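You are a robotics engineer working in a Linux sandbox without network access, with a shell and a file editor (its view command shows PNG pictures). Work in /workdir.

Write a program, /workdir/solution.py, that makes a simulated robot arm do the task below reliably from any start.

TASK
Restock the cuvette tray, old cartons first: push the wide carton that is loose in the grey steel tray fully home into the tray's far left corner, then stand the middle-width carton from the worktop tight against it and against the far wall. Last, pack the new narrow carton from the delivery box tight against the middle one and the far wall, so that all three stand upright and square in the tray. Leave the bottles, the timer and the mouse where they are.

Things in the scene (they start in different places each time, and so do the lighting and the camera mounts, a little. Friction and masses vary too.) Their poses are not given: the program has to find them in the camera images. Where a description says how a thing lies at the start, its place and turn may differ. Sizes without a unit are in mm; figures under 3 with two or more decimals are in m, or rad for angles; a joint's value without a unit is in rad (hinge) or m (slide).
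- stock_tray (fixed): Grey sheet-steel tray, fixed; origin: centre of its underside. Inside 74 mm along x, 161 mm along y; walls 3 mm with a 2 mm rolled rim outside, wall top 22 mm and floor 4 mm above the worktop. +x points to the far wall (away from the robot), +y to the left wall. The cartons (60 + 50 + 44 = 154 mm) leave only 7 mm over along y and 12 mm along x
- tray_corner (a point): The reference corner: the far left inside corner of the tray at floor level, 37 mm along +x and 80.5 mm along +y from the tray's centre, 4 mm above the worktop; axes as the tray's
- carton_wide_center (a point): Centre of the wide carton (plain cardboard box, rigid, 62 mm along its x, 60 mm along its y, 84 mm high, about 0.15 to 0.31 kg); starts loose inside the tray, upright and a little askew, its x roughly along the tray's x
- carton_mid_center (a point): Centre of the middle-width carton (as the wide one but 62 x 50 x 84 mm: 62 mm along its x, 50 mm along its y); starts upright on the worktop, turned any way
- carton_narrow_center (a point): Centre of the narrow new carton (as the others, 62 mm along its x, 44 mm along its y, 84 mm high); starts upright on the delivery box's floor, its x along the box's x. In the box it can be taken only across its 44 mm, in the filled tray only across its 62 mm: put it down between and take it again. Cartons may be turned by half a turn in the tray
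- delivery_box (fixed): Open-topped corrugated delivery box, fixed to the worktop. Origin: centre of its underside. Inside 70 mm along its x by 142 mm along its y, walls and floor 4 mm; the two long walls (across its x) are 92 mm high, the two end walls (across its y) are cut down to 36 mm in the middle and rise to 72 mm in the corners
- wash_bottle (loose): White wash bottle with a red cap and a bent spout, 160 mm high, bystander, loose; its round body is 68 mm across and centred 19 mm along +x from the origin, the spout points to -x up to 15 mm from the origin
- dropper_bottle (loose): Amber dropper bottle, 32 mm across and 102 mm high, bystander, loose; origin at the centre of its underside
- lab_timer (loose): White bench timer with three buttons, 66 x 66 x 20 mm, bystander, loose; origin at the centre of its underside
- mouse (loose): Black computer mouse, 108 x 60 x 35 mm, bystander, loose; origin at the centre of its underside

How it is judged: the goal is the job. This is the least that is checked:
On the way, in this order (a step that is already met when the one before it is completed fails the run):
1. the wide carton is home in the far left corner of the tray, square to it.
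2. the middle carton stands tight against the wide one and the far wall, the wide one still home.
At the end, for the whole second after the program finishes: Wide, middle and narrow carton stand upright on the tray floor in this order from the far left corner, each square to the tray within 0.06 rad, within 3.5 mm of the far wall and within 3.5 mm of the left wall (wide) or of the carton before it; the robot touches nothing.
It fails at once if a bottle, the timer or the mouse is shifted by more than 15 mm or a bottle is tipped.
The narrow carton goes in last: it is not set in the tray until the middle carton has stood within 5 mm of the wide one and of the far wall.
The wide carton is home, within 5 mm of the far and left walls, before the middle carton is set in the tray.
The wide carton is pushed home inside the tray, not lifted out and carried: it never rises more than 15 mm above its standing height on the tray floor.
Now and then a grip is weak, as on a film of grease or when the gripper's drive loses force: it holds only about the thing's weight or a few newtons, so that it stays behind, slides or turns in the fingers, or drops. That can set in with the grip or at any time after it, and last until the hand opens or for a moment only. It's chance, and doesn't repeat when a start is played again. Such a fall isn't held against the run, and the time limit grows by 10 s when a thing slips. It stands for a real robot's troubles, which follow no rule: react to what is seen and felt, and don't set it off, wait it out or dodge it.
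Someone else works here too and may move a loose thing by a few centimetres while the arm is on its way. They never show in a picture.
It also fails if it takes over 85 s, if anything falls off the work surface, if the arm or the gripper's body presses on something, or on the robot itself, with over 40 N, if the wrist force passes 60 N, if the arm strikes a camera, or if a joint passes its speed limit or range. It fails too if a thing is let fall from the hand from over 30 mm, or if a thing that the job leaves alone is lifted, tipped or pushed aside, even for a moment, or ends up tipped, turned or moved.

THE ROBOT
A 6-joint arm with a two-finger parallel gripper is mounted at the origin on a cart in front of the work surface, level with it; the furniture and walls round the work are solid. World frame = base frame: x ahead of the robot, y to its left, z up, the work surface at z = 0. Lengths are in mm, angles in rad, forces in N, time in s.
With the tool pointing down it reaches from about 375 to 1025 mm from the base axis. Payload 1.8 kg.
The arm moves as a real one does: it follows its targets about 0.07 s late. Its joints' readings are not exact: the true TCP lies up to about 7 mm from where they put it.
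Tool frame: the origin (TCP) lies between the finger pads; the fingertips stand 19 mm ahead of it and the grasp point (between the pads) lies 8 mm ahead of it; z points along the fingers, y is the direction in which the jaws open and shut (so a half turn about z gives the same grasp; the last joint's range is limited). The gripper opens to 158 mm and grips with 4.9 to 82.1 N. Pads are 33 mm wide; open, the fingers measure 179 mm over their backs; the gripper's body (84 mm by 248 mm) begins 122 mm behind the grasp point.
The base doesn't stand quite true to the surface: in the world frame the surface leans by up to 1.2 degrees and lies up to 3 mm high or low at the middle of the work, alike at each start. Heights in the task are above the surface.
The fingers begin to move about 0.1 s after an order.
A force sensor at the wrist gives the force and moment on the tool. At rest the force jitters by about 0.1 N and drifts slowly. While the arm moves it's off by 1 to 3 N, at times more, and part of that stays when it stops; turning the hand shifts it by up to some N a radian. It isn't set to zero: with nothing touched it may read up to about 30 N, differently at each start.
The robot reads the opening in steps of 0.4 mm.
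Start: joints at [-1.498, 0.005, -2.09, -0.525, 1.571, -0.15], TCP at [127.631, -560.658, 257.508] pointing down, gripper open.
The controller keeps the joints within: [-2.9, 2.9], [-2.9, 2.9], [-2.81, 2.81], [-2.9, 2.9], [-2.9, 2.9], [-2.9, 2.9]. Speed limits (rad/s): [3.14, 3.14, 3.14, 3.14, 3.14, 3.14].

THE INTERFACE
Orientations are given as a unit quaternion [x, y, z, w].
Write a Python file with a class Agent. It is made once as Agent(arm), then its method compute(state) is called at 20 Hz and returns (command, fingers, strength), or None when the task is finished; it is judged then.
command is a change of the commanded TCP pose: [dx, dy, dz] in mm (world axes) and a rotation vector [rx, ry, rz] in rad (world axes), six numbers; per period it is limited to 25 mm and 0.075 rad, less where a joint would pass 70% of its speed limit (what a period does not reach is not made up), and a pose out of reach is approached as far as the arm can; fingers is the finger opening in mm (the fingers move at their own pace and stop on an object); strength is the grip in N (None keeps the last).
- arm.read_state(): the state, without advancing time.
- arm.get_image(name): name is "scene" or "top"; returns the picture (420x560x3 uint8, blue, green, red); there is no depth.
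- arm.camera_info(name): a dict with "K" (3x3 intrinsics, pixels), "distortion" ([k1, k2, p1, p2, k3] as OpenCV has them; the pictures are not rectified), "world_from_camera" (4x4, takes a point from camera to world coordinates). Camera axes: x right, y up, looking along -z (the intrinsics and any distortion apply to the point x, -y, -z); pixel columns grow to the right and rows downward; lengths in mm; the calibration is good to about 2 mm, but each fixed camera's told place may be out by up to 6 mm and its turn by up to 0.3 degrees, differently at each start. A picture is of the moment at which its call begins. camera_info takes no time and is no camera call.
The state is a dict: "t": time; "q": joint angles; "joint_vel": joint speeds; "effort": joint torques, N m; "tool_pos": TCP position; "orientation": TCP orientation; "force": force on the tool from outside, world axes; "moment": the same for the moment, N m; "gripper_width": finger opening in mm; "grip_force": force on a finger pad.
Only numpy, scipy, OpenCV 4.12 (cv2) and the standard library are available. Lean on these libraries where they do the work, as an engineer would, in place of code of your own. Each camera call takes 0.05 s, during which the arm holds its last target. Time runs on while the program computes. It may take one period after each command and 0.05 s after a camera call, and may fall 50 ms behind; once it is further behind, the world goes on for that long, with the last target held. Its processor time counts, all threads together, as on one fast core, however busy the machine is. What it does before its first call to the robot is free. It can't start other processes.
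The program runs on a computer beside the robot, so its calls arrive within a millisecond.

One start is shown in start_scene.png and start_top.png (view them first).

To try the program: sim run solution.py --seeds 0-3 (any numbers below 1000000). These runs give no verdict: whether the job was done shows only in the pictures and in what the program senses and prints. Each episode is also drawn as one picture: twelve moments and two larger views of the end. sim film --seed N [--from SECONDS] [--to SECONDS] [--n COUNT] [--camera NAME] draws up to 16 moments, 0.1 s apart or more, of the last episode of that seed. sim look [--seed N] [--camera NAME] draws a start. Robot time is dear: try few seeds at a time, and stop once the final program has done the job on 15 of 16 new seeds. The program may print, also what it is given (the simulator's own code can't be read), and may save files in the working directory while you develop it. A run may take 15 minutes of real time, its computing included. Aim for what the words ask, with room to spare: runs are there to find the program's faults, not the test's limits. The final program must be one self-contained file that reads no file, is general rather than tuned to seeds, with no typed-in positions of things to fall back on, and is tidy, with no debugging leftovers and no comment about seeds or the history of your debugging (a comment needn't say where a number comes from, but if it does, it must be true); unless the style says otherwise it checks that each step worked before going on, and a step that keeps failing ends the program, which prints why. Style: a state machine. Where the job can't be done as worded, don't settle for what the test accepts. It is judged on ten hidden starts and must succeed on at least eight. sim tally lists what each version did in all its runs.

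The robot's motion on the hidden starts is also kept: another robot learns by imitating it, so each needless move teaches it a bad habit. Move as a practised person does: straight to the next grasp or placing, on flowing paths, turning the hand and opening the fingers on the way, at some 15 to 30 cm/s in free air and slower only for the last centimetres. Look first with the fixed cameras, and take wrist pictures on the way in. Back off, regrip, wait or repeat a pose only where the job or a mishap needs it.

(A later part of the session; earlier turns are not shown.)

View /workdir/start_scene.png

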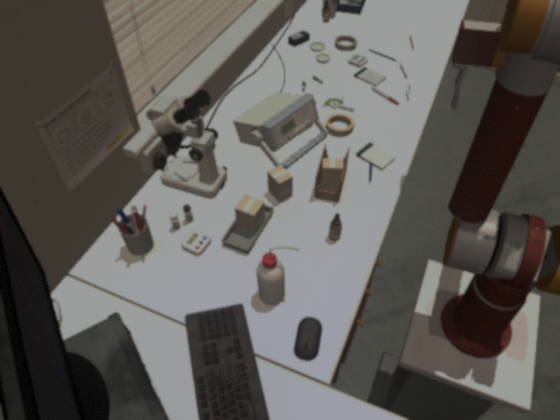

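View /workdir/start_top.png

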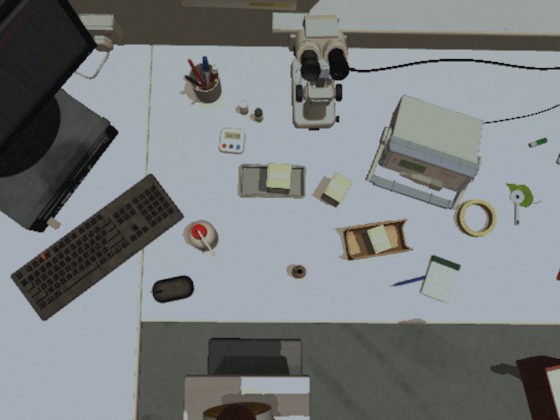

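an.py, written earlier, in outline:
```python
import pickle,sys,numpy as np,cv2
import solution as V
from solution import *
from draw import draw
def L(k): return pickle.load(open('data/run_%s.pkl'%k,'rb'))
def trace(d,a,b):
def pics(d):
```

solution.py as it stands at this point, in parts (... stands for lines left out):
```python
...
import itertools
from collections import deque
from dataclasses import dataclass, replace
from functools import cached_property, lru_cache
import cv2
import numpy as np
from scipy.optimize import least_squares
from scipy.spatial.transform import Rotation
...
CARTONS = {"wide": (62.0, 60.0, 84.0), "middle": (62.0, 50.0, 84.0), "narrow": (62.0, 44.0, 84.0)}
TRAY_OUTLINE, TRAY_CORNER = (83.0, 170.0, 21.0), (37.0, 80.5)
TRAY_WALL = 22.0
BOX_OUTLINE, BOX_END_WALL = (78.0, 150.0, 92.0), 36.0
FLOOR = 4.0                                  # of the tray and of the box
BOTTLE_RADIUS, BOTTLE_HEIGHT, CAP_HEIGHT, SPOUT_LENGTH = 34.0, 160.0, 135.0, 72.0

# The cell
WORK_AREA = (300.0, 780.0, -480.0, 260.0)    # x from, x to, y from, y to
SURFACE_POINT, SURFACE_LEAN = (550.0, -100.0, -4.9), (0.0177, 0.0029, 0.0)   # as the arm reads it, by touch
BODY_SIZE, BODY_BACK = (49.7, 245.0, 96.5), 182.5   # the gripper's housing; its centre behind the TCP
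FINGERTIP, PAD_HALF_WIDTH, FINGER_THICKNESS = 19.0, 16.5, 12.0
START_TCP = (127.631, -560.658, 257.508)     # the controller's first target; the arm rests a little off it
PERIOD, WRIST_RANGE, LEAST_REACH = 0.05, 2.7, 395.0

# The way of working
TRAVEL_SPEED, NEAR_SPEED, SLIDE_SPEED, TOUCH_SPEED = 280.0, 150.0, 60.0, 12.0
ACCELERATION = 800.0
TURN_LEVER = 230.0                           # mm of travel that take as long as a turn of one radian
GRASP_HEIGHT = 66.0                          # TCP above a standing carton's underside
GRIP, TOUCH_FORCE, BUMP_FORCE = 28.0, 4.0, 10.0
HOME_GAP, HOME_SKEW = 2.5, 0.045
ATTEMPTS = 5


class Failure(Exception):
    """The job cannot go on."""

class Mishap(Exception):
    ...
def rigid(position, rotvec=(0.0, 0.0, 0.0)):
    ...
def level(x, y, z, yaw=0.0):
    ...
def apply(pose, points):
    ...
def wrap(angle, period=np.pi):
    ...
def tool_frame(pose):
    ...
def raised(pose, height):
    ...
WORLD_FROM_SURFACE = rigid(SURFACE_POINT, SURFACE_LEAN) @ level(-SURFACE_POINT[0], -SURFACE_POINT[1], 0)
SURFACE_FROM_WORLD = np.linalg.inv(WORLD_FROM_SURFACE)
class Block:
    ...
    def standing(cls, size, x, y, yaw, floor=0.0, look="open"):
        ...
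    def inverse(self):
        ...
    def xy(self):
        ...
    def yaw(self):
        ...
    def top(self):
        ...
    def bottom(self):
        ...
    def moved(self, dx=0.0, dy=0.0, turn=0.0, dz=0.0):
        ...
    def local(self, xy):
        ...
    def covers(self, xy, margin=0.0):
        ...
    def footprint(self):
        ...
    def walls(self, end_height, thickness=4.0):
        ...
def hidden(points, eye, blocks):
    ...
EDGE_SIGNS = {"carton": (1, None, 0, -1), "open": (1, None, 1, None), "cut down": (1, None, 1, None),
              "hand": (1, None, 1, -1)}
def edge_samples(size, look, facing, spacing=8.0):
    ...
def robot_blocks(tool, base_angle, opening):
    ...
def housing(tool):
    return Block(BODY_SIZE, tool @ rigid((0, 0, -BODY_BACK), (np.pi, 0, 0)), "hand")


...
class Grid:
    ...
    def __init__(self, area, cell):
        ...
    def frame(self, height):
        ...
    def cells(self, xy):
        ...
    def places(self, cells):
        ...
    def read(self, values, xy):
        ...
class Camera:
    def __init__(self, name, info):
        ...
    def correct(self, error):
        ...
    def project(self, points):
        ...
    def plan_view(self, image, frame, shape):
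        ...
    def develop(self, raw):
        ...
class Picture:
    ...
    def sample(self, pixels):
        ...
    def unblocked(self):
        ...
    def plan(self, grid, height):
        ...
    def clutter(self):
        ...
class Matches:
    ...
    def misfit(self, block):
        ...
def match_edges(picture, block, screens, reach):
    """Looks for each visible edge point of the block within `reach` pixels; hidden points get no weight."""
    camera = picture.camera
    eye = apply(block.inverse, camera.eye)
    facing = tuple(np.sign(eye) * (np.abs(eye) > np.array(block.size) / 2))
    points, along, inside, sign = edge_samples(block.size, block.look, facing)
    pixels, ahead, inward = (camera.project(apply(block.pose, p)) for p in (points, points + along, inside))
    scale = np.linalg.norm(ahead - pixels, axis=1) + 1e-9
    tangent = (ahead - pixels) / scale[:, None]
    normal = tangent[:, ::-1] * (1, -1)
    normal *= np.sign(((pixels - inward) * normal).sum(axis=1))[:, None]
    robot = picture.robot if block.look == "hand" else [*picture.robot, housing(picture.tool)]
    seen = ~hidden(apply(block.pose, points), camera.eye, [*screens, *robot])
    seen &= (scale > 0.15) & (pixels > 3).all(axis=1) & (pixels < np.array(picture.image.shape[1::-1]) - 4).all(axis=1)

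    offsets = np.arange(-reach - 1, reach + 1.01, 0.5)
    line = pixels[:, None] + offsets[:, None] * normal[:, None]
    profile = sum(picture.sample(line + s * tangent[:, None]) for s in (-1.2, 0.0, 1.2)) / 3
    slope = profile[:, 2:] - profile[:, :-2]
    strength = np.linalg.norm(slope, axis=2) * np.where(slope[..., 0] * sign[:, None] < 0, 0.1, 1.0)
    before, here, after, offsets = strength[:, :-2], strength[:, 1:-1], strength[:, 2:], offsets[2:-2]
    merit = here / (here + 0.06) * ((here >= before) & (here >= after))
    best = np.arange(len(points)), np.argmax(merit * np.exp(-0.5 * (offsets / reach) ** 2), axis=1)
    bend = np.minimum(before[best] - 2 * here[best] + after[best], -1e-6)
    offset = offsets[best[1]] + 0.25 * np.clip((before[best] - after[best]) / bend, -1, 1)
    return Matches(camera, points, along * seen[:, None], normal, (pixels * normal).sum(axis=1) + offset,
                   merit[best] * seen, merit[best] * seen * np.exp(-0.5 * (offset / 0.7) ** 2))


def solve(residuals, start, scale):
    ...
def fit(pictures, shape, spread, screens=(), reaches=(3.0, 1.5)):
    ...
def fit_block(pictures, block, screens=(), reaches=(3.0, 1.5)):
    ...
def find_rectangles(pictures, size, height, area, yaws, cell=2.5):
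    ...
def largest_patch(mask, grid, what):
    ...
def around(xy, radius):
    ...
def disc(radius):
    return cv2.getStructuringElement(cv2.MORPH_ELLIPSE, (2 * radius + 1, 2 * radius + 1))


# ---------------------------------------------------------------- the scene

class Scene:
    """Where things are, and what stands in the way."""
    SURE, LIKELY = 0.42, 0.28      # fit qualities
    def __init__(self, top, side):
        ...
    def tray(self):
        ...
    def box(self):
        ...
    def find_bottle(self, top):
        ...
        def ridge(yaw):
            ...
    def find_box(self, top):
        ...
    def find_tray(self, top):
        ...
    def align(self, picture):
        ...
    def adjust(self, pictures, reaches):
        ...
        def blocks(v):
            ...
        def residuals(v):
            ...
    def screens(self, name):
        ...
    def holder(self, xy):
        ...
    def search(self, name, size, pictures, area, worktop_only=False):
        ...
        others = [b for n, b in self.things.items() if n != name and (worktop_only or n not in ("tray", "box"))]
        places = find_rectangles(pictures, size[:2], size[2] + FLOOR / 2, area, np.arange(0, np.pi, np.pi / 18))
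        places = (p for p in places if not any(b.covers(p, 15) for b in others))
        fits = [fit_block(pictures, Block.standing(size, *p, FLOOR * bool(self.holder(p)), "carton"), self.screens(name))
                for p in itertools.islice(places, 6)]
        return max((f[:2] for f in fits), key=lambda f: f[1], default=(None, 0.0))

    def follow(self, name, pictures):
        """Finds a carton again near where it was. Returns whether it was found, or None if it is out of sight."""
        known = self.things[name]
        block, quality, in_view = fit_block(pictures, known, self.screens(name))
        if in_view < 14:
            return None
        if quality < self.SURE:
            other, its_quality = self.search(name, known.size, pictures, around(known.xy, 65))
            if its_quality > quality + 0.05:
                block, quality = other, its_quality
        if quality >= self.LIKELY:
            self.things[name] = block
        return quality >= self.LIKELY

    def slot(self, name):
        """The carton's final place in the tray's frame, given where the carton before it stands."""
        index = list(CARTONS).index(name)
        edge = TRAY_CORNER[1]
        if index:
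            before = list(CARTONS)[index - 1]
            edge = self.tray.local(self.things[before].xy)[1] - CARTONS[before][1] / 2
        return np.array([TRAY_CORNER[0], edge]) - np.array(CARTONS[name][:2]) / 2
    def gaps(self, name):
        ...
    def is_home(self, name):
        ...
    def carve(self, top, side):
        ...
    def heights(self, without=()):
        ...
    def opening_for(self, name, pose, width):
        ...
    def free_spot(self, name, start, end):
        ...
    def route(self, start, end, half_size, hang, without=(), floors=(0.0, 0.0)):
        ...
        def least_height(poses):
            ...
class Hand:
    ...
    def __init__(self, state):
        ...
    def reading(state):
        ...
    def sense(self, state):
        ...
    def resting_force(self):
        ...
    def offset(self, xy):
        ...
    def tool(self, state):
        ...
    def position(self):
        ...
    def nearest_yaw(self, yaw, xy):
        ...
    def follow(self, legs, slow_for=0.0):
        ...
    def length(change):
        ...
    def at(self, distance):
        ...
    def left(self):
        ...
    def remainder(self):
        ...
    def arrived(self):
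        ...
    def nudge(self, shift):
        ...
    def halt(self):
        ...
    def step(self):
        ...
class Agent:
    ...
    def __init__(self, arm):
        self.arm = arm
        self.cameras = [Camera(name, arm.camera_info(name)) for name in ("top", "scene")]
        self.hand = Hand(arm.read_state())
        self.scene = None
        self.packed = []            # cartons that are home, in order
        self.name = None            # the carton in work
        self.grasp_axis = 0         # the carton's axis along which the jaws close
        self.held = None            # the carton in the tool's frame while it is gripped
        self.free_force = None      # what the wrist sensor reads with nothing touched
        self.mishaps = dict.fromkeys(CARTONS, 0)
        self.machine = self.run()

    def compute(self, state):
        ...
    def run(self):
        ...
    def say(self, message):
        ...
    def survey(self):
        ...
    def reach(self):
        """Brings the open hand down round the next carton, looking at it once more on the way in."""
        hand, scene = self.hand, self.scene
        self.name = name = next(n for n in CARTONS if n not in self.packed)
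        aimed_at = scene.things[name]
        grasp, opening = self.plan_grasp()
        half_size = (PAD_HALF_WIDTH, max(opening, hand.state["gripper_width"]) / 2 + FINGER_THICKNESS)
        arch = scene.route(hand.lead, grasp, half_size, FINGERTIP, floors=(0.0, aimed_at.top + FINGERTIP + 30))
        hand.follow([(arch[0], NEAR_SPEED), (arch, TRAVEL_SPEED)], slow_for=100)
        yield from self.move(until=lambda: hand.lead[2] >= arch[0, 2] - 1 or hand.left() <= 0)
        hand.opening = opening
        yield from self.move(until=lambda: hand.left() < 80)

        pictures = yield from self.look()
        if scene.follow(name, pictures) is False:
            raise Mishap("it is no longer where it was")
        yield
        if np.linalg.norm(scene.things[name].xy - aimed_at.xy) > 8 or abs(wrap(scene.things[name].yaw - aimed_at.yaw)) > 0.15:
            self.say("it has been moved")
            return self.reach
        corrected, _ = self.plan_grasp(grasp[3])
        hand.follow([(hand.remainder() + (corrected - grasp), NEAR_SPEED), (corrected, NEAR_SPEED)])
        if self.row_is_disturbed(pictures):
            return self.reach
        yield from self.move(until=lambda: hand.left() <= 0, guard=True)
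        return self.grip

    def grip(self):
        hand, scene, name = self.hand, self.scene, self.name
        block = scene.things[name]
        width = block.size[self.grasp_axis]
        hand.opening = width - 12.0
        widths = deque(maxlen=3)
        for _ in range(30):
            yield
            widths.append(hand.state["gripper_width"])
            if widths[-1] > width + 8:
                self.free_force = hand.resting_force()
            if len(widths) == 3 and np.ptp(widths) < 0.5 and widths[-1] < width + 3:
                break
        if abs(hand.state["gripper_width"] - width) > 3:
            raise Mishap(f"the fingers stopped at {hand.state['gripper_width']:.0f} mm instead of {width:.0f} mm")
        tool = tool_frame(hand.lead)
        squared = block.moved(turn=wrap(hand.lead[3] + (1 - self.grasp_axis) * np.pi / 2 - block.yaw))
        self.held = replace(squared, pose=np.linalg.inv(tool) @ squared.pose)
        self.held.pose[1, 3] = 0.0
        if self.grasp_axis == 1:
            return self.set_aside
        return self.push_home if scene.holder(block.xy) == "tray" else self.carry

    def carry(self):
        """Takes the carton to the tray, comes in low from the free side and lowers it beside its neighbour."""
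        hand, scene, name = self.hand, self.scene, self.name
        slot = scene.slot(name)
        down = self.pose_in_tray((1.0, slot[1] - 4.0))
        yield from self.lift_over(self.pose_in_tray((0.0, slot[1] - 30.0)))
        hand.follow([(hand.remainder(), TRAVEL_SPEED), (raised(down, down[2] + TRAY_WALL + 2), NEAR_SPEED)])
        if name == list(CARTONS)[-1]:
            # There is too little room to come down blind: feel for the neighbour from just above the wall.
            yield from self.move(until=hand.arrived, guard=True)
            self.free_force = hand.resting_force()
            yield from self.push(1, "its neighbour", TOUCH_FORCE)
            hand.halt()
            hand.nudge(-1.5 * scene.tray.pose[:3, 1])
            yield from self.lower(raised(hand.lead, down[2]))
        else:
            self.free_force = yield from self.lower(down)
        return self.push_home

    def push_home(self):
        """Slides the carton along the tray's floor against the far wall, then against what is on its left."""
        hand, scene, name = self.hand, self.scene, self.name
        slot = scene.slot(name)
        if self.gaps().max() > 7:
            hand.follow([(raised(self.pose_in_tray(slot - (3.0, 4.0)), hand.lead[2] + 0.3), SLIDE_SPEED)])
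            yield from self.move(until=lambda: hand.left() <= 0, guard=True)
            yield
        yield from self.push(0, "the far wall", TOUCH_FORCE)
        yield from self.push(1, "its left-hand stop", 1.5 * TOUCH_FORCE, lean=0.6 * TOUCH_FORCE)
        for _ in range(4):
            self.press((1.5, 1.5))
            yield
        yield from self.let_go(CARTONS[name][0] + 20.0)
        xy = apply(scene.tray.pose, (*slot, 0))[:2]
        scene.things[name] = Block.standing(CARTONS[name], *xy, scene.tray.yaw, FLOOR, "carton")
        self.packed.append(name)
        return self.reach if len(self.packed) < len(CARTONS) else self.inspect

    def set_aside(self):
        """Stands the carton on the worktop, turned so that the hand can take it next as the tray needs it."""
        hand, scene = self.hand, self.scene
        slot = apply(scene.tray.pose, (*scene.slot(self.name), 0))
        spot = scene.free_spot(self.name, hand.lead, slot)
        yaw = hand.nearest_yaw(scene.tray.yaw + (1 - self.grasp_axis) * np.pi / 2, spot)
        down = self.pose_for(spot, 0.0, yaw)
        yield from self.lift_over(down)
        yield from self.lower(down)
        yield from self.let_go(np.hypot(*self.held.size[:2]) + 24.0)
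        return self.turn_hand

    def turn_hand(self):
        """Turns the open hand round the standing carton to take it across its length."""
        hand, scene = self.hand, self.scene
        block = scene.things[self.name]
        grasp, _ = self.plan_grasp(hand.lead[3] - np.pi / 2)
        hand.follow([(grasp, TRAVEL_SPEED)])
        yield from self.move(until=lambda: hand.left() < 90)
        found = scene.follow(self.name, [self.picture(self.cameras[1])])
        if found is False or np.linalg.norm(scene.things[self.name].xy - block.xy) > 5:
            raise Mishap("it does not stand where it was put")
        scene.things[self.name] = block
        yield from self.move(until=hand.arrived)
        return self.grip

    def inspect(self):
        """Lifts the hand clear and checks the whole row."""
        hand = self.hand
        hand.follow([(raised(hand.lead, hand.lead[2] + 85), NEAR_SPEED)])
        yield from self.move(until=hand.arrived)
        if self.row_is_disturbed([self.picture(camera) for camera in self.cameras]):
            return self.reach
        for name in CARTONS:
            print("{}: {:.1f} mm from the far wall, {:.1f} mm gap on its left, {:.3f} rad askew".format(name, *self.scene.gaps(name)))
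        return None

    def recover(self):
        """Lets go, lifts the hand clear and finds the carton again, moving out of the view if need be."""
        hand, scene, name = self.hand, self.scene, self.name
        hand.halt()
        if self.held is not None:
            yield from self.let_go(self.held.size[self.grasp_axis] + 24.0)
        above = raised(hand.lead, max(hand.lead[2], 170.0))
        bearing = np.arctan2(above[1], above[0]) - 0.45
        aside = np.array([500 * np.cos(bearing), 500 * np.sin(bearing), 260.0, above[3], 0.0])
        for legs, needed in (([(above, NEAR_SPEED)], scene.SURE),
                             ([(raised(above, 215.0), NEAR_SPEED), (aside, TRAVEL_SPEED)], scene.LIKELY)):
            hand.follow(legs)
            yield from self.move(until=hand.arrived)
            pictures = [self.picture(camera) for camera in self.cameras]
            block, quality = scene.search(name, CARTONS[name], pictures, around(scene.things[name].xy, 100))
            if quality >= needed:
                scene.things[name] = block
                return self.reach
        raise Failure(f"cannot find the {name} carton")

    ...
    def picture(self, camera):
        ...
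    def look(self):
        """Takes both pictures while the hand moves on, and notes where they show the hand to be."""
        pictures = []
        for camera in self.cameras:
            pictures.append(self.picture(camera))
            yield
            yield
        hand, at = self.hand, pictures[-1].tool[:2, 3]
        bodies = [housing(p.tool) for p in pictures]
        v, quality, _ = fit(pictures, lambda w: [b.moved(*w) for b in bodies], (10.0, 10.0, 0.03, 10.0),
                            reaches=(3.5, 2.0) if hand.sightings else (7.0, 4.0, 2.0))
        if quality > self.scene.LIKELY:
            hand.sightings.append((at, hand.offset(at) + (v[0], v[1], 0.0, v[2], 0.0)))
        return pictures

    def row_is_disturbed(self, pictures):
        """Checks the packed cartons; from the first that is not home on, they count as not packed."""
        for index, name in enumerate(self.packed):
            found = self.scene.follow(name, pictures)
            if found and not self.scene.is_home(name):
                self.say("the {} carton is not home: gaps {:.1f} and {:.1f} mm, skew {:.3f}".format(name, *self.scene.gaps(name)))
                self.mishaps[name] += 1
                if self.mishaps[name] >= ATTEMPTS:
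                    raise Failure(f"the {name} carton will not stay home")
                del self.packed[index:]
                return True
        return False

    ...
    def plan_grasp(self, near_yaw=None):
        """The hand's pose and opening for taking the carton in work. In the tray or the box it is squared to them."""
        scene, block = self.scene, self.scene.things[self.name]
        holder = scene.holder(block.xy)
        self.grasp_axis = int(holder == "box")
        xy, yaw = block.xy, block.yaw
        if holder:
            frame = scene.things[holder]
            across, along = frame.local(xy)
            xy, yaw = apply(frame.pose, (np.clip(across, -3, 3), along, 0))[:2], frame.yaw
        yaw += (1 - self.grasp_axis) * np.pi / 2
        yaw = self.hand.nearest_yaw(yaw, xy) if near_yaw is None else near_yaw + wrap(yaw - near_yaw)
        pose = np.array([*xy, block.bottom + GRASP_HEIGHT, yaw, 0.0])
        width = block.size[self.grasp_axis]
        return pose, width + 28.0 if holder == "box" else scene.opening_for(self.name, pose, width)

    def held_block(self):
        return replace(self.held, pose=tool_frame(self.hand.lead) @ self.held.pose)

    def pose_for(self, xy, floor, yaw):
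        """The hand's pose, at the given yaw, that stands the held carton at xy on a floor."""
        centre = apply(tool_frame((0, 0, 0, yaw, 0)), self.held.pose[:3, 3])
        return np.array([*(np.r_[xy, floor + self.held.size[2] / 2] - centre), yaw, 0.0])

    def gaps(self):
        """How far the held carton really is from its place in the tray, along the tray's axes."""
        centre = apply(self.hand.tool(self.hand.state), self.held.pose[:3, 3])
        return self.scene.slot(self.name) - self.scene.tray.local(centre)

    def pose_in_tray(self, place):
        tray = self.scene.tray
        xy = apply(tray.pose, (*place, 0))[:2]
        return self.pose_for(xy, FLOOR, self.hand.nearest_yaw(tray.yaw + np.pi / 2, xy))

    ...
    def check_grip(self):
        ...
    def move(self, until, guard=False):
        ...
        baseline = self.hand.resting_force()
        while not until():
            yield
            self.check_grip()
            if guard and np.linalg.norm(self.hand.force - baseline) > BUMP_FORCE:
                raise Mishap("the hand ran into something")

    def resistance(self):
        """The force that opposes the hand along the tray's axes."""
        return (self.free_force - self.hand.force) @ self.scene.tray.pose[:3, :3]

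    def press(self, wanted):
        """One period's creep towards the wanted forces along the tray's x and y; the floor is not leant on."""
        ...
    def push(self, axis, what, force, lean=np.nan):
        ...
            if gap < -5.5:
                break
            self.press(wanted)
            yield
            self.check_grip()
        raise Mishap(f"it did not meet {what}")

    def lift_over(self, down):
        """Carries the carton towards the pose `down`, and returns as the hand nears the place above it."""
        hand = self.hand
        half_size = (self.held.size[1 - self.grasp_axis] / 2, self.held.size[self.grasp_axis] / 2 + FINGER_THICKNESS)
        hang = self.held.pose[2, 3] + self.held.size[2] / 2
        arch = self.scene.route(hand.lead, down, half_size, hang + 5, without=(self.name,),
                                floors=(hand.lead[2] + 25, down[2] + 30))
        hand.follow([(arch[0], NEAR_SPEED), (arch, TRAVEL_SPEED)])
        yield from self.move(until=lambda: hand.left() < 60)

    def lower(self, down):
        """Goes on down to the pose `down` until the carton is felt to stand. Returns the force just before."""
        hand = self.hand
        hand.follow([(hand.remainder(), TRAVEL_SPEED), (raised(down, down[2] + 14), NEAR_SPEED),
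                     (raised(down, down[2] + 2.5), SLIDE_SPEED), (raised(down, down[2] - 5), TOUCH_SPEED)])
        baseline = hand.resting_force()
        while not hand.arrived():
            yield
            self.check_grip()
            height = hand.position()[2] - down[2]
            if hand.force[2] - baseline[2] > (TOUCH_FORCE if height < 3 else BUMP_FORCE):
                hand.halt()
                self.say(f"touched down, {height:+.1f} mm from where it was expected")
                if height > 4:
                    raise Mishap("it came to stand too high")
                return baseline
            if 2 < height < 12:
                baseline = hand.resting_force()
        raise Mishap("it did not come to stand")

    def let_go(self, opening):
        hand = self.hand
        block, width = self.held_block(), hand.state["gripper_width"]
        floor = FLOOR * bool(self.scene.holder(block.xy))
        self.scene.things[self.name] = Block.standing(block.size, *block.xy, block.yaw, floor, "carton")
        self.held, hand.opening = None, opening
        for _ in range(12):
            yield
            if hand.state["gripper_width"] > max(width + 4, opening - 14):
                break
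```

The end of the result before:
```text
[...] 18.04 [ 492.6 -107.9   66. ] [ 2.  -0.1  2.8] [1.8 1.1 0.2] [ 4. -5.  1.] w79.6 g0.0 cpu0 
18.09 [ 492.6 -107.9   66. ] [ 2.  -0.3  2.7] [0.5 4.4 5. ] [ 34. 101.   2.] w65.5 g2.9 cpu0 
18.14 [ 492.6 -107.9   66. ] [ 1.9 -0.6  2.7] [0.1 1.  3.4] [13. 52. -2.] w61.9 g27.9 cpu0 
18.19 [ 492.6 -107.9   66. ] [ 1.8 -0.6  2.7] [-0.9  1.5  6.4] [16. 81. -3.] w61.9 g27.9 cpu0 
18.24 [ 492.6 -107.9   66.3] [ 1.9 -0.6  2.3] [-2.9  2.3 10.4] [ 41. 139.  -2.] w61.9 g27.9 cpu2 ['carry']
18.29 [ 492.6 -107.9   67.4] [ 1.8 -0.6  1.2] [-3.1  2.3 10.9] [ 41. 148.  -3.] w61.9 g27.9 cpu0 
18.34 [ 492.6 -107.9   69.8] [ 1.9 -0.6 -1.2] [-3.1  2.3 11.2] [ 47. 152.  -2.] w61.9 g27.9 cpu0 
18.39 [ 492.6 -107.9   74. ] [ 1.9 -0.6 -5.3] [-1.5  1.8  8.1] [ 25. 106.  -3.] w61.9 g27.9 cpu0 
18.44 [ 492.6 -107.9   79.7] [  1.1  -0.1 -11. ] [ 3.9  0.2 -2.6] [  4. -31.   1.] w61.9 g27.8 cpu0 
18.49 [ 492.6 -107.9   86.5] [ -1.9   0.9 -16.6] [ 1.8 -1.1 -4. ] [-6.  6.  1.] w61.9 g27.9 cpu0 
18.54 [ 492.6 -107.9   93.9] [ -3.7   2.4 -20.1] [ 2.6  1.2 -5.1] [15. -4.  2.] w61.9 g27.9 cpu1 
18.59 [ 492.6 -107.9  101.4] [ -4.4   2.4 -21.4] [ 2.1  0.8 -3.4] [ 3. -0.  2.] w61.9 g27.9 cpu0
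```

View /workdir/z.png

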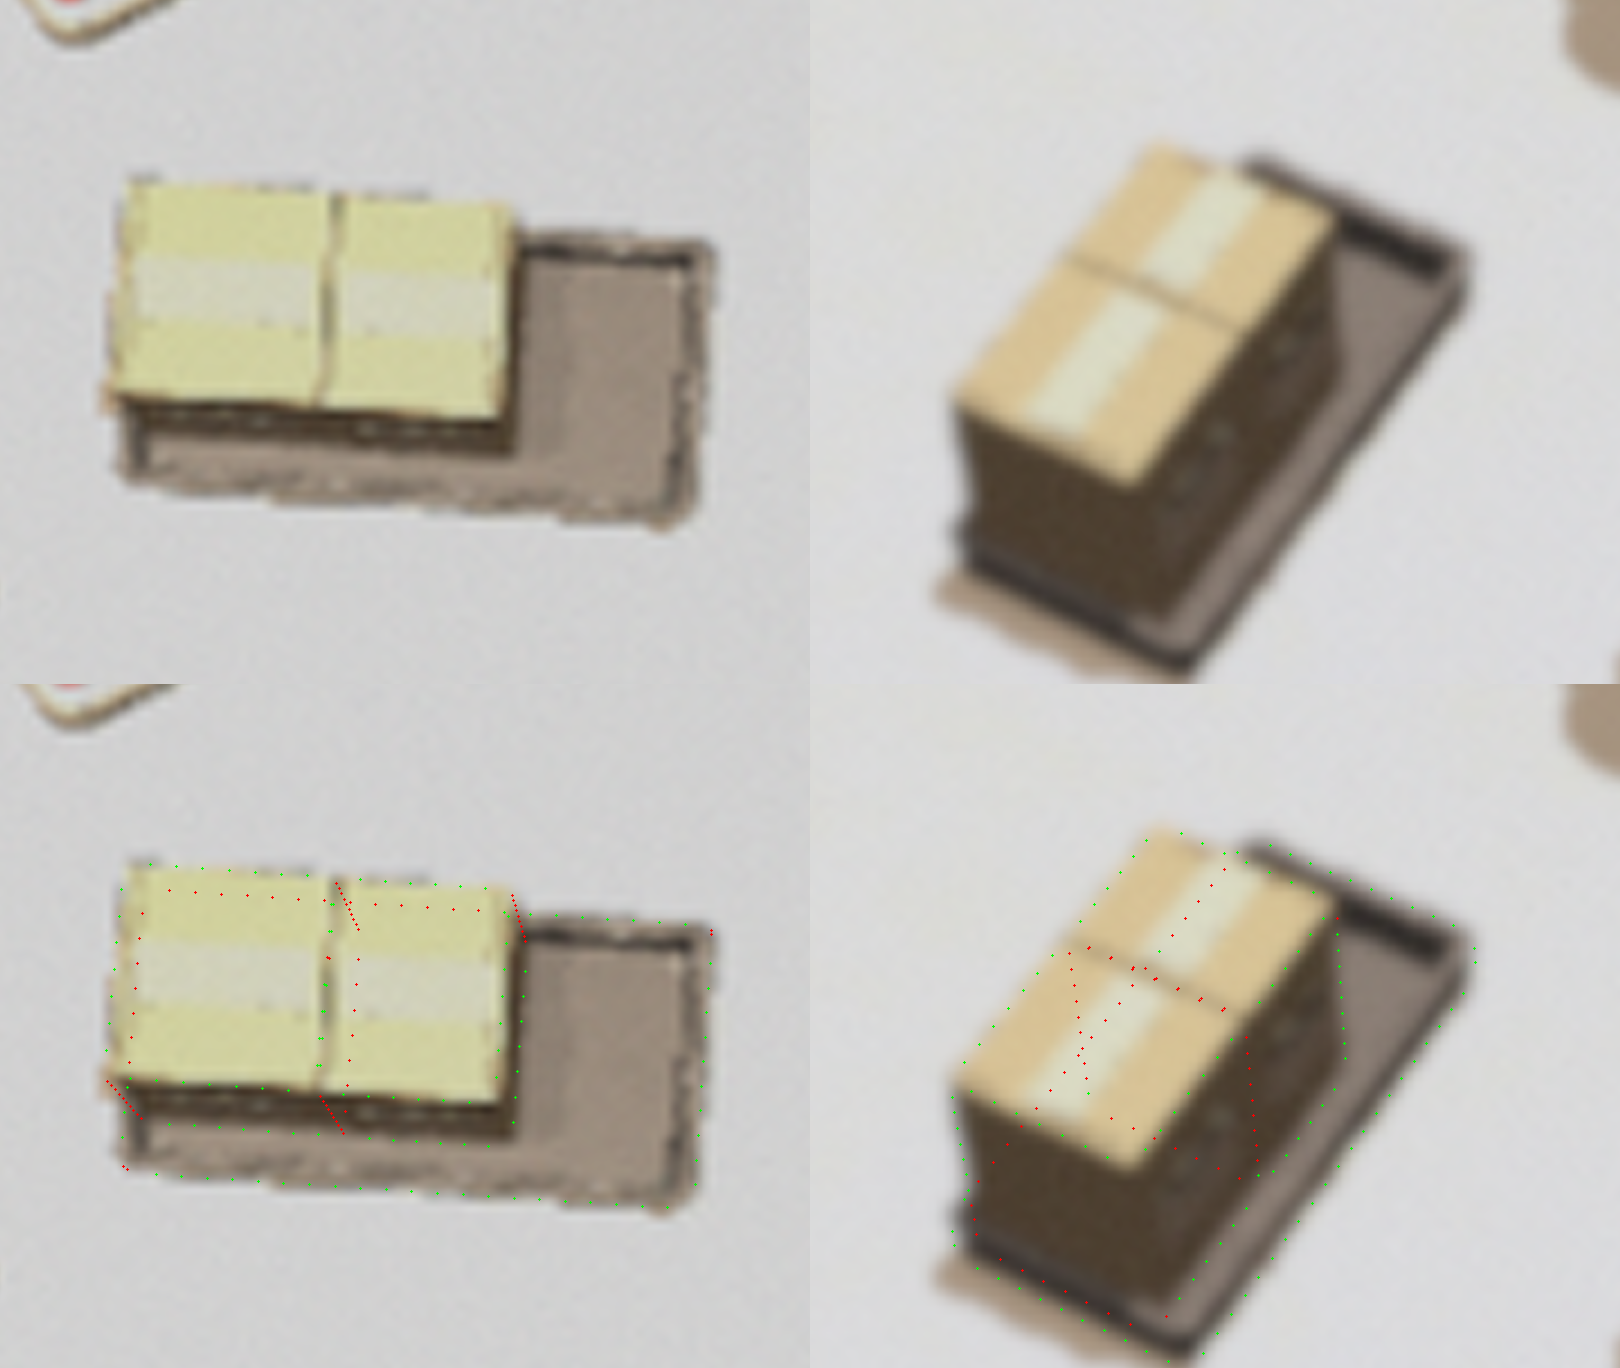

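```bash
cd /workdir; python3 -c "
from an import *
rows=[]
for k,ts in ((415608,(36.91,23.06)),(391984,(23.5,17.0))):
  d=L(k);P=pics(d);T={n:Block(*x) for n,x in d['things'].items()}
  row=[]
  for t0 in ts:
    t,ids,bl,r=[f for f in d['fits'] if abs(f[0]-t0)<.2 and f[2][0][2]=='carton'][0]; b=Block(*bl[0]); print(t,r)
    row+=[draw(V,P[i],[b],[T['box'].walls(36)],b.pose[:3,3],(40,40),5) for i in ids]
  rows.append(cv2.hconcat(row))
cv2.imwrite('z.png',cv2.vconcat(rows))"
```

View /workdir/z.png

```text
36.9083 (array([ 0.7, -0.4, -0.1]), np.float64(0.19565437252175125), 50)
23.0583 (array([-0.8, -0.6, -0. ]), np.float64(0.37290614477189693), 60)
23.5417 (array([ 0.2, -0.3, -0. ]), np.float64(0.41123677367504297), 38)
16.9917 (array([-0. ,  0.2,  0. ]), np.float64(0.5846067115106115), 83)
```

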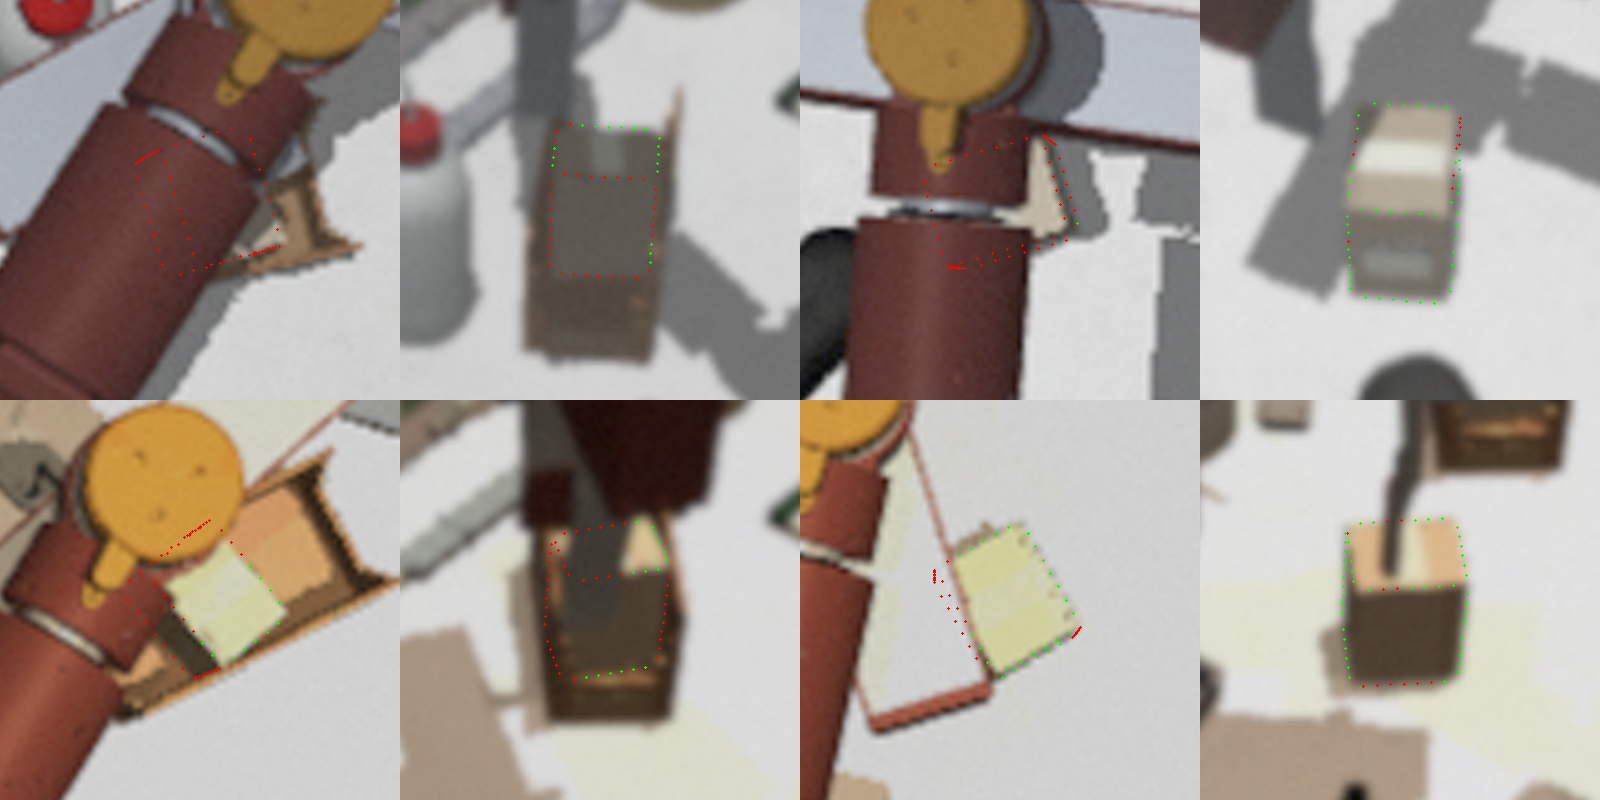

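```bash
cd /workdir; cat > ed.py <<'E'
s=open('solution.py').read()
def rep(a,b):
    global s
    assert s.count(a)==1,(s.count(a),a)
    s=s.replace(a,b)
def between(a,b,new):
    global s
    i=s.index(a); j=s.index(b,i) if b else len(s); s=s[:i]+new+s[j:]
def save(): open('solution.py','w').write(s)
E
python3 - <<'E'
from ed import *
rep('''    merit = here / (here + 0.06) *''','''    merit = here / (here + 0.015 + 0.045 * profile[:, 2:-2, 0]) *''')
rep('''FINGERTIP, PAD''','''HAND_BIAS = 2.0                              # the pads lie this much further from the base than the housing suggests
FINGERTIP, PAD''')
between('''    def follow(self, name, pictures)''','''    def slot(''','''    def follow(self, name, pictures):
        """Looks for a carton at and near its known place, and returns how good the best fit is.

        The known place is given up only for a convincing fit: a half-hidden or shaded carton says little.
        """
        known = self.things[name]
        block, quality, in_view = fit_block(pictures, known, self.screens(name))
        if quality < self.SURE:
            other, its_quality = self.search(name, known.size, pictures, around(known.xy, 65))
            if its_quality > max(quality + 0.08, self.LIKELY) and np.linalg.norm(other.xy - known.xy) > 6:
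                self.things[name] = other
                return its_quality
        elif in_view >= 45 or np.linalg.norm(block.xy - known.xy) > 3:
            self.things[name] = block
        return quality

''')
rep('''SURE, LIKELY = 0.42, 0.28 ''','''SURE, LIKELY = 0.44, 0.33 ''')
rep('''        if scene.follow(name, pictures) is False:
            raise Mishap("it is no longer where it was")
''','''        scene.follow(name, pictures)
''')
between('''        tool = tool_frame(hand.lead)
        squared''','''        if self.grasp_axis == 1''','''        tool = hand.tool(hand.state)
        along_pads, _, depth = apply(np.linalg.inv(tool), block.pose[:3, 3])
        upright = rigid((along_pads, 0, depth), (np.pi, 0, 0))
        self.held = replace(block, pose=upright @ level(0, 0, 0, (1 - self.grasp_axis) * np.pi / 2))
''')
rep('''down = self.pose_in_tray((1.0, slot[1] - 4.0))''','''down = self.pose_in_tray((-0.5, slot[1] - 4.0))''')
between('''            yield from self.push(1, "its neighbour"''','''    def set_aside''','''            yield from self.push(1, "its neighbour", TOUCH_FORCE)
            hand.halt()
            hand.nudge(-1.5 * scene.tray.pose[:3, 1])
            hand.follow([(raised(hand.lead, down[2] + 12), SLIDE_SPEED / 2), (raised(hand.lead, down[2] + HOVER), SLIDE_SPEED)])
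            yield from self.move(until=hand.arrived, guard=True)
        else:
            hand.follow([(hand.remainder(), TRAVEL_SPEED), (raised(down, down[2] + HOVER), SLIDE_SPEED)])
            yield from self.move(until=hand.arrived, guard=True)
            self.free_force = hand.resting_force()
        return self.push_home

    def push_home(self):
        """Pushes the carton against the far wall, then against what is on its left, and lets go."""
        hand, scene, name = self.hand, self.scene, self.name
        slot = scene.slot(name)
        near = self.pose_in_tray(slot - (3.5, 4.0))
        if self.gaps().max() > 9 or abs(near[3] - hand.lead[3]) > 0.02:
            hand.follow([(raised(near, near[2] + 0.5), SLIDE_SPEED)])
            yield from self.move(until=lambda: hand.left() <= 0, guard=True)
            yield
        self.wall_error += yield from self.push(0, "the far wall", TOUCH_FORCE)
        yield from self.push(1, "its left-hand stop", 1.25 * TOUCH_FORCE, lean=0.6 * TOUCH_FORCE)
        hand.halt()
        hand.follow([(raised(hand.lead, near[2] - 0.5), TOUCH_SPEED)])
        yield from self.move(until=lambda: hand.left() <= 0)
        yield from self.let_go(20.0)
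        xy = apply(scene.tray.pose, (*slot, 0))[:2]
        scene.things[name] = Block.standing(CARTONS[name], *xy, scene.tray.yaw, FLOOR, "carton")
        self.packed.append(name)
        return self.reach if len(self.packed) < len(CARTONS) else self.inspect

''')
rep('''GRIP, TOUCH_FORCE''','''HOVER = 2.0                                  # a carried carton feels for the walls this far above the tray's floor
GRIP, TOUCH_FORCE''')
rep('''        self.free_force = None ''','''        self.wall_error = 0.0       # how much further off the far wall is felt than it is seen
        self.free_force = None ''')
rep('''self.let_go(np.hypot(*self.held.size[:2]) + 24.0)''','''self.let_go(np.hypot(*self.held.size[:2]) + 24.0 - self.held.size[self.grasp_axis])''')
between('''        found = scene.follow(self.name, [self.picture''','''        yield from self.move(until=hand.arrived)
        return self.grip''','''        scene.follow(self.name, [self.picture(self.cameras[1])])
        if np.linalg.norm(scene.things[self.name].xy - block.xy) > 5:
            raise Mishap("it does not stand where it was put")
        scene.things[self.name] = block
''')
rep('''        yield from self.move(until=hand.arrived)
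        return self.grip''','''        yield from self.move(until=lambda: hand.left() <= 0)
        return self.grip''')
rep('''        if self.held is not None:
            yield from self.let_go(self.held.size[self.grasp_axis] + 24.0)
''','''        if self.held is not None or hand.opening < hand.state["gripper_width"] - 2:
            yield from self.let_go(20.0)
''')
rep('''            found = self.scene.follow(name, pictures)
            if found and not self.scene.is_home(name):''','''            self.scene.follow(name, pictures)
            if not self.scene.is_home(name):''')
rep('HOME_GAP, HOME_SKEW = 2.5, 0.045','HOME_GAP, HOME_SKEW = 3.5, 0.045')
between('''        """The hand's pose and opening for taking''','''        yaw += (1 - self''','''        """The hand's pose and opening for taking the carton in work."""
        scene, block = self.scene, self.scene.things[self.name]
        holder = scene.holder(block.xy)
        self.grasp_axis = int(holder == "box")
        xy, yaw = block.xy, block.yaw
        if holder == "tray":
            across, along = scene.tray.local(xy)
            xy = apply(scene.tray.pose, (np.clip(across, -2.5, 2.5) + self.wall_error, along, 0))[:2]
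''')
rep('''        return self.scene.slot(self.name) - self.scene.tray.local(centre)''','''        return self.scene.slot(self.name) + (self.wall_error, 0) - self.scene.tray.local(centre)''')
rep('''        xy = apply(tray.pose, (*place, 0))[:2]
        return self.pose_for''','''        xy = apply(tray.pose, (place[0] + self.wall_error, place[1], 0))[:2]
        return self.pose_for''')
between('''    def resistance(self)''','''    def lift_over''','''    def push(self, axis, what, force, lean=None):
        """Creeps along one of the tray's axes until the carton touches, and returns how much later than expected.

        Meanwhile it may lean with a light force along the other axis.
        """
        hand, axes = self.hand, self.scene.tray.pose[:3, :3]
        for _ in range(60):
            felt, gap = (self.free_force - hand.force) @ axes, self.gaps()[axis]
            rubbing = 0.5 * (max(-felt[2], 0) + max(felt[1 - axis], 0))
            if felt[axis] > min(force + rubbing, BUMP_FORCE):
                self.say(f"touched {what}, {-gap:+.1f} mm from where it was expected")
                if gap > 5.0:
                    raise Mishap(f"something stopped it short of {what}")
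                return -gap
            if gap < -6.0:
                break
            sideways = 0.0 if lean is None else np.clip(3.0 * (lean - felt[1 - axis]), -TOUCH_SPEED, TOUCH_SPEED / 2)
            hand.nudge((TOUCH_SPEED * axes[:, axis] + sideways * axes[:, 1 - axis]) * PERIOD)
            yield
            self.check_grip()
        raise Mishap(f"it did not meet {what}")

''')
rep('''        arch = self.scene.route(hand.lead, down, half_size, hang + 5, without=(self.name,),
                                floors=(hand.lead[2] + 25, down[2] + 30))
        hand.follow([(arch[0], NEAR_SPEED), (arch, TRAVEL_SPEED)])''','''        start, legs = hand.lead.copy(), []
        holder = self.scene.holder(start[:2])
        if holder:
            # Squared to the walls round it, the carton comes out without rubbing.
            start[3] += wrap(self.scene.things[holder].yaw - start[3], np.pi / 2)
            start[2] += 15.0
            legs = [(start, NEAR_SPEED)]
        arch = self.scene.route(start, down, half_size, hang + 5, without=(self.name,),
                                floors=(hand.lead[2] + 25, down[2] + 30))
        hand.follow(legs + [(arch[0], NEAR_SPEED), (arch, TRAVEL_SPEED)])''')
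rep(''' until the carton is felt to stand. Returns the force just before."""''',''' until the carton is felt to stand."""''')
rep('''                return baseline
''','''                return
''')
between('''    def let_go(''',None,'''    def let_go(self, spare):
        """Opens the fingers by `spare` and waits until they are clear."""
        hand, width = self.hand, self.hand.state["gripper_width"]
        if self.held is not None:
            centre = apply(hand.tool(hand.state), self.held.pose[:3, 3])
            floor = FLOOR * bool(self.scene.holder(centre))
            yaw = hand.lead[3] + (1 - self.grasp_axis) * np.pi / 2
            self.scene.things[self.name] = Block.standing(self.held.size, *centre[:2], yaw, floor, "carton")
            width, self.held = self.held.size[self.grasp_axis], None
        hand.opening = width + spare
        for _ in range(12):
            yield
            if hand.state["gripper_width"] > hand.opening - 15:
                break
''')
between('''    def held_block''','''    def pose_for''','')
between('''        hand, at = self.hand, pictures[-1]''','''        return pictures''','''        hand, at = self.hand, pictures[-1].tool[:2, 3]
        bodies = [housing(p.tool) for p in pictures]
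        v, quality, _ = fit(pictures, lambda w: [b.moved(*w) for b in bodies], (10.0, 10.0, 0.03, 10.0),
                            reaches=(3.5, 2.0) if hand.sightings else (7.0, 4.0, 2.0))
        if quality > self.scene.LIKELY:
            hand.sightings.append((at, hand.offset(at) + (v[0], v[1], 0.0, v[2], 0.0)))
''')
rep('''    return Block(BODY_SIZE, tool @ rigid((0, 0, -BODY_BACK), (np.pi, 0, 0)), "hand")''','''    inwards = -tool[:2, 3] / np.linalg.norm(tool[:2, 3])
    return Block(BODY_SIZE, tool @ rigid((0, 0, -BODY_BACK), (np.pi, 0, 0)), "hand").moved(*(HAND_BIAS * inwards))''')
save()
E
sim run dev.py --seeds 0,5,1
```

```text
seed 0: ran (36.11 s, 0.51 s of it while the program computed)
  peaks (forces smoothed over 0.04 s; joint_speed as a share of its limit): {'wrist_N': 19.37, 'joint_speed': 0.48}
  printed:
      0.0 s  : survey
      0.6 s  : reach
      4.5 s  wide: grip
      4.9 s  wide: push_home
      5.9 s  wide: touched the far wall, -0.1 mm from where it was expected
      7.5 s  wide: touched its left-hand stop, +2.8 mm from where it was expected
      7.7 s  wide: reach
     10.9 s  middle: grip
     11.3 s  middle: carry
     13.9 s  middle: push_home
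     14.7 s  middle: touched the far wall, +0.1 mm from where it was expected
     15.5 s  middle: touched its left-hand stop, -0.0 mm from where it was expected
     15.9 s  middle: reach
     18.5 s  narrow: grip
     18.9 s  narrow: set_aside
     22.0 s  narrow: touched down, +0.2 mm from where it was expected
     22.3 s  narrow: turn_hand
     24.0 s  narrow: grip
     24.4 s  narrow: carry
     24.9 s  narrow: it slipped out of the fingers
     24.9 s  narrow: recover
     25.9 s  narrow: reach
     27.0 s  narrow: grip
     27.4 s  narrow: carry
     31.1 s  narrow: touched its neighbour, -1.3 mm from where it was expected
     31.9 s  narrow: push_home
     32.8 s  narrow: touched the far wall, +0.2 mm from where it was expected
     33.5 s  narrow: touched its left-hand stop, -1.3 mm from where it was expected
     33.8 s  narrow: inspect
    wide: 0.3 mm from the far wall, -2.6 mm gap on its left, -0.008 rad askew
    middle: 0.9 mm from the far wall, 0.7 mm gap on its left, 0.000 rad askew
    narrow: 0.0 mm from the far wall, -0.0 mm gap on its left, 0.000 rad askew
    log 415608 sightings [[5.1, -2.8, -13.1], [6.3, -0.9, -13.9], [3.2, -2.5, -16.9], [5.3, -2.2, -24.7]]
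seed 5: ran (31.82 s, 0.47 s of it while the program computed)
  peaks (forces smoothed over 0.04 s; joint_speed as a share of its limit): {'wrist_N': 20.65, 'joint_speed': 0.44}
  printed:
      0.0 s  : survey
      0.6 s  : reach
      4.6 s  wide: grip
      5.0 s  wide: push_home
      6.5 s  wide: touched the far wall, -1.9 mm from where it was expected
      7.7 s  wide: touched its left-hand stop, +0.7 mm from where it was expected
      7.9 s  wide: reach
     10.4 s  middle: grip
     10.8 s  middle: carry
     12.8 s  middle: push_home
     13.6 s  middle: touched the far wall, -0.2 mm from where it was expected
     14.3 s  middle: touched its left-hand stop, -0.8 mm from where it was expected
     14.6 s  middle: reach
     17.5 s  narrow: grip
     17.8 s  narrow: set_aside
     22.1 s  narrow: touched down, +0.4 mm from where it was expected
     22.4 s  narrow: turn_hand
     24.1 s  narrow: grip
     24.5 s  narrow: carry
     27.1 s  narrow: touched its neighbour, +3.5 mm from where it was expected
     27.9 s  narrow: push_home
     28.6 s  narrow: touched the far wall, +0.2 mm from where it was expected
     29.3 s  narrow: touched its left-hand stop, +3.5 mm from where it was expected
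     29.5 s  narrow: inspect
    wide: 1.7 mm from the far wall, -1.9 mm gap on its left, -0.002 rad askew
    middle: 1.4 mm from the far wall, 2.0 mm gap on its left, 0.013 rad askew
    narrow: -0.0 mm from the far wall, -0.0 mm gap on its left, 0.000 rad askew
    log 391984 sightings [[8.5, -0.6, -17.2], [9.5, -2.4, -11.6], [7.5, -4.3, -14.2]]
seed 1: ran (32.47 s, 0.47 s of it while the program computed)
  peaks (forces smoothed over 0.04 s; joint_speed as a share of its limit): {'wrist_N': 26.73, 'joint_speed': 0.26}
  printed:
      0.0 s  : survey
      0.6 s  : reach
      4.6 s  wide: grip
      5.0 s  wide: push_home
      6.9 s  wide: touched the far wall, +2.6 mm from where it was expected
      7.5 s  wide: touched its left-hand stop, -4.5 mm from where it was expected
      7.8 s  wide: reach
      9.3 s  middle: the wide carton is not home: gaps -2.3 and 4.5 mm, skew 0.008
      9.3 s  middle: reach
     11.0 s  wide: grip
     11.4 s  wide: push_home
     11.9 s  wide: touched the far wall, -0.2 mm from where it was expected
     12.9 s  wide: touched its left-hand stop, -3.6 mm from where it was expected
     13.1 s  wide: reach
     14.6 s  middle: the wide carton is not home: gaps -2.1 and 4.5 mm, skew 0.012
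     14.6 s  middle: reach
     16.4 s  wide: grip
     16.8 s  wide: push_home
     17.2 s  wide: touched the far wall, -0.2 mm from where it was expected
     18.3 s  wide: touched its left-hand stop, -3.5 mm from where it was expected
     18.5 s  wide: reach
     20.0 s  middle: the wide carton is not home: gaps -2.0 and 4.6 mm, skew 0.019
     20.0 s  middle: reach
     21.8 s  wide: grip
     22.2 s  wide: push_home
     22.7 s  wide: touched the far wall, -0.0 mm from where it was expected
     23.8 s  wide: touched its left-hand stop, -3.5 mm from where it was expected
     24.0 s  wide: reach
     25.5 s  middle: the wide carton is not home: gaps -1.9 and 4.7 mm, skew 0.021
     25.5 s  middle: reach
     27.3 s  wide: grip
     27.7 s  wide: push_home
     28.5 s  wide: touched the far wall, +0.5 mm from where it was expected
     29.4 s  wide: touched its left-hand stop, -3.4 mm from where it was expected
     29.7 s  wide: reach
     31.2 s  middle: the wide carton is not home: gaps -2.3 and 4.6 mm, skew 0.009
     31.2 s  middle: giving up: the wide carton will not stay home
    log 415386 sightings [[5.8, 1.1, -13.1], [5.8, 2.4, -10.5], [5.7, 2.2, -10.7], [5.8, 2.4, -10.8], [5.5, 2.1, -10.4], [5.9, 2.4, -11.3], [5.6, 2.1, -11.0], [5.8, 2.4, -10.5], [5.6, 2.2, -10.3], [5.8, 2.4, -10.6]]
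seed 0 drawn, picture: /workdir/pics/film_28_0.png
seed 1 drawn, picture: /workdir/pics/film_28_1.png
seed 5 drawn, picture: /workdir/pics/film_28_5.png
3 run
```

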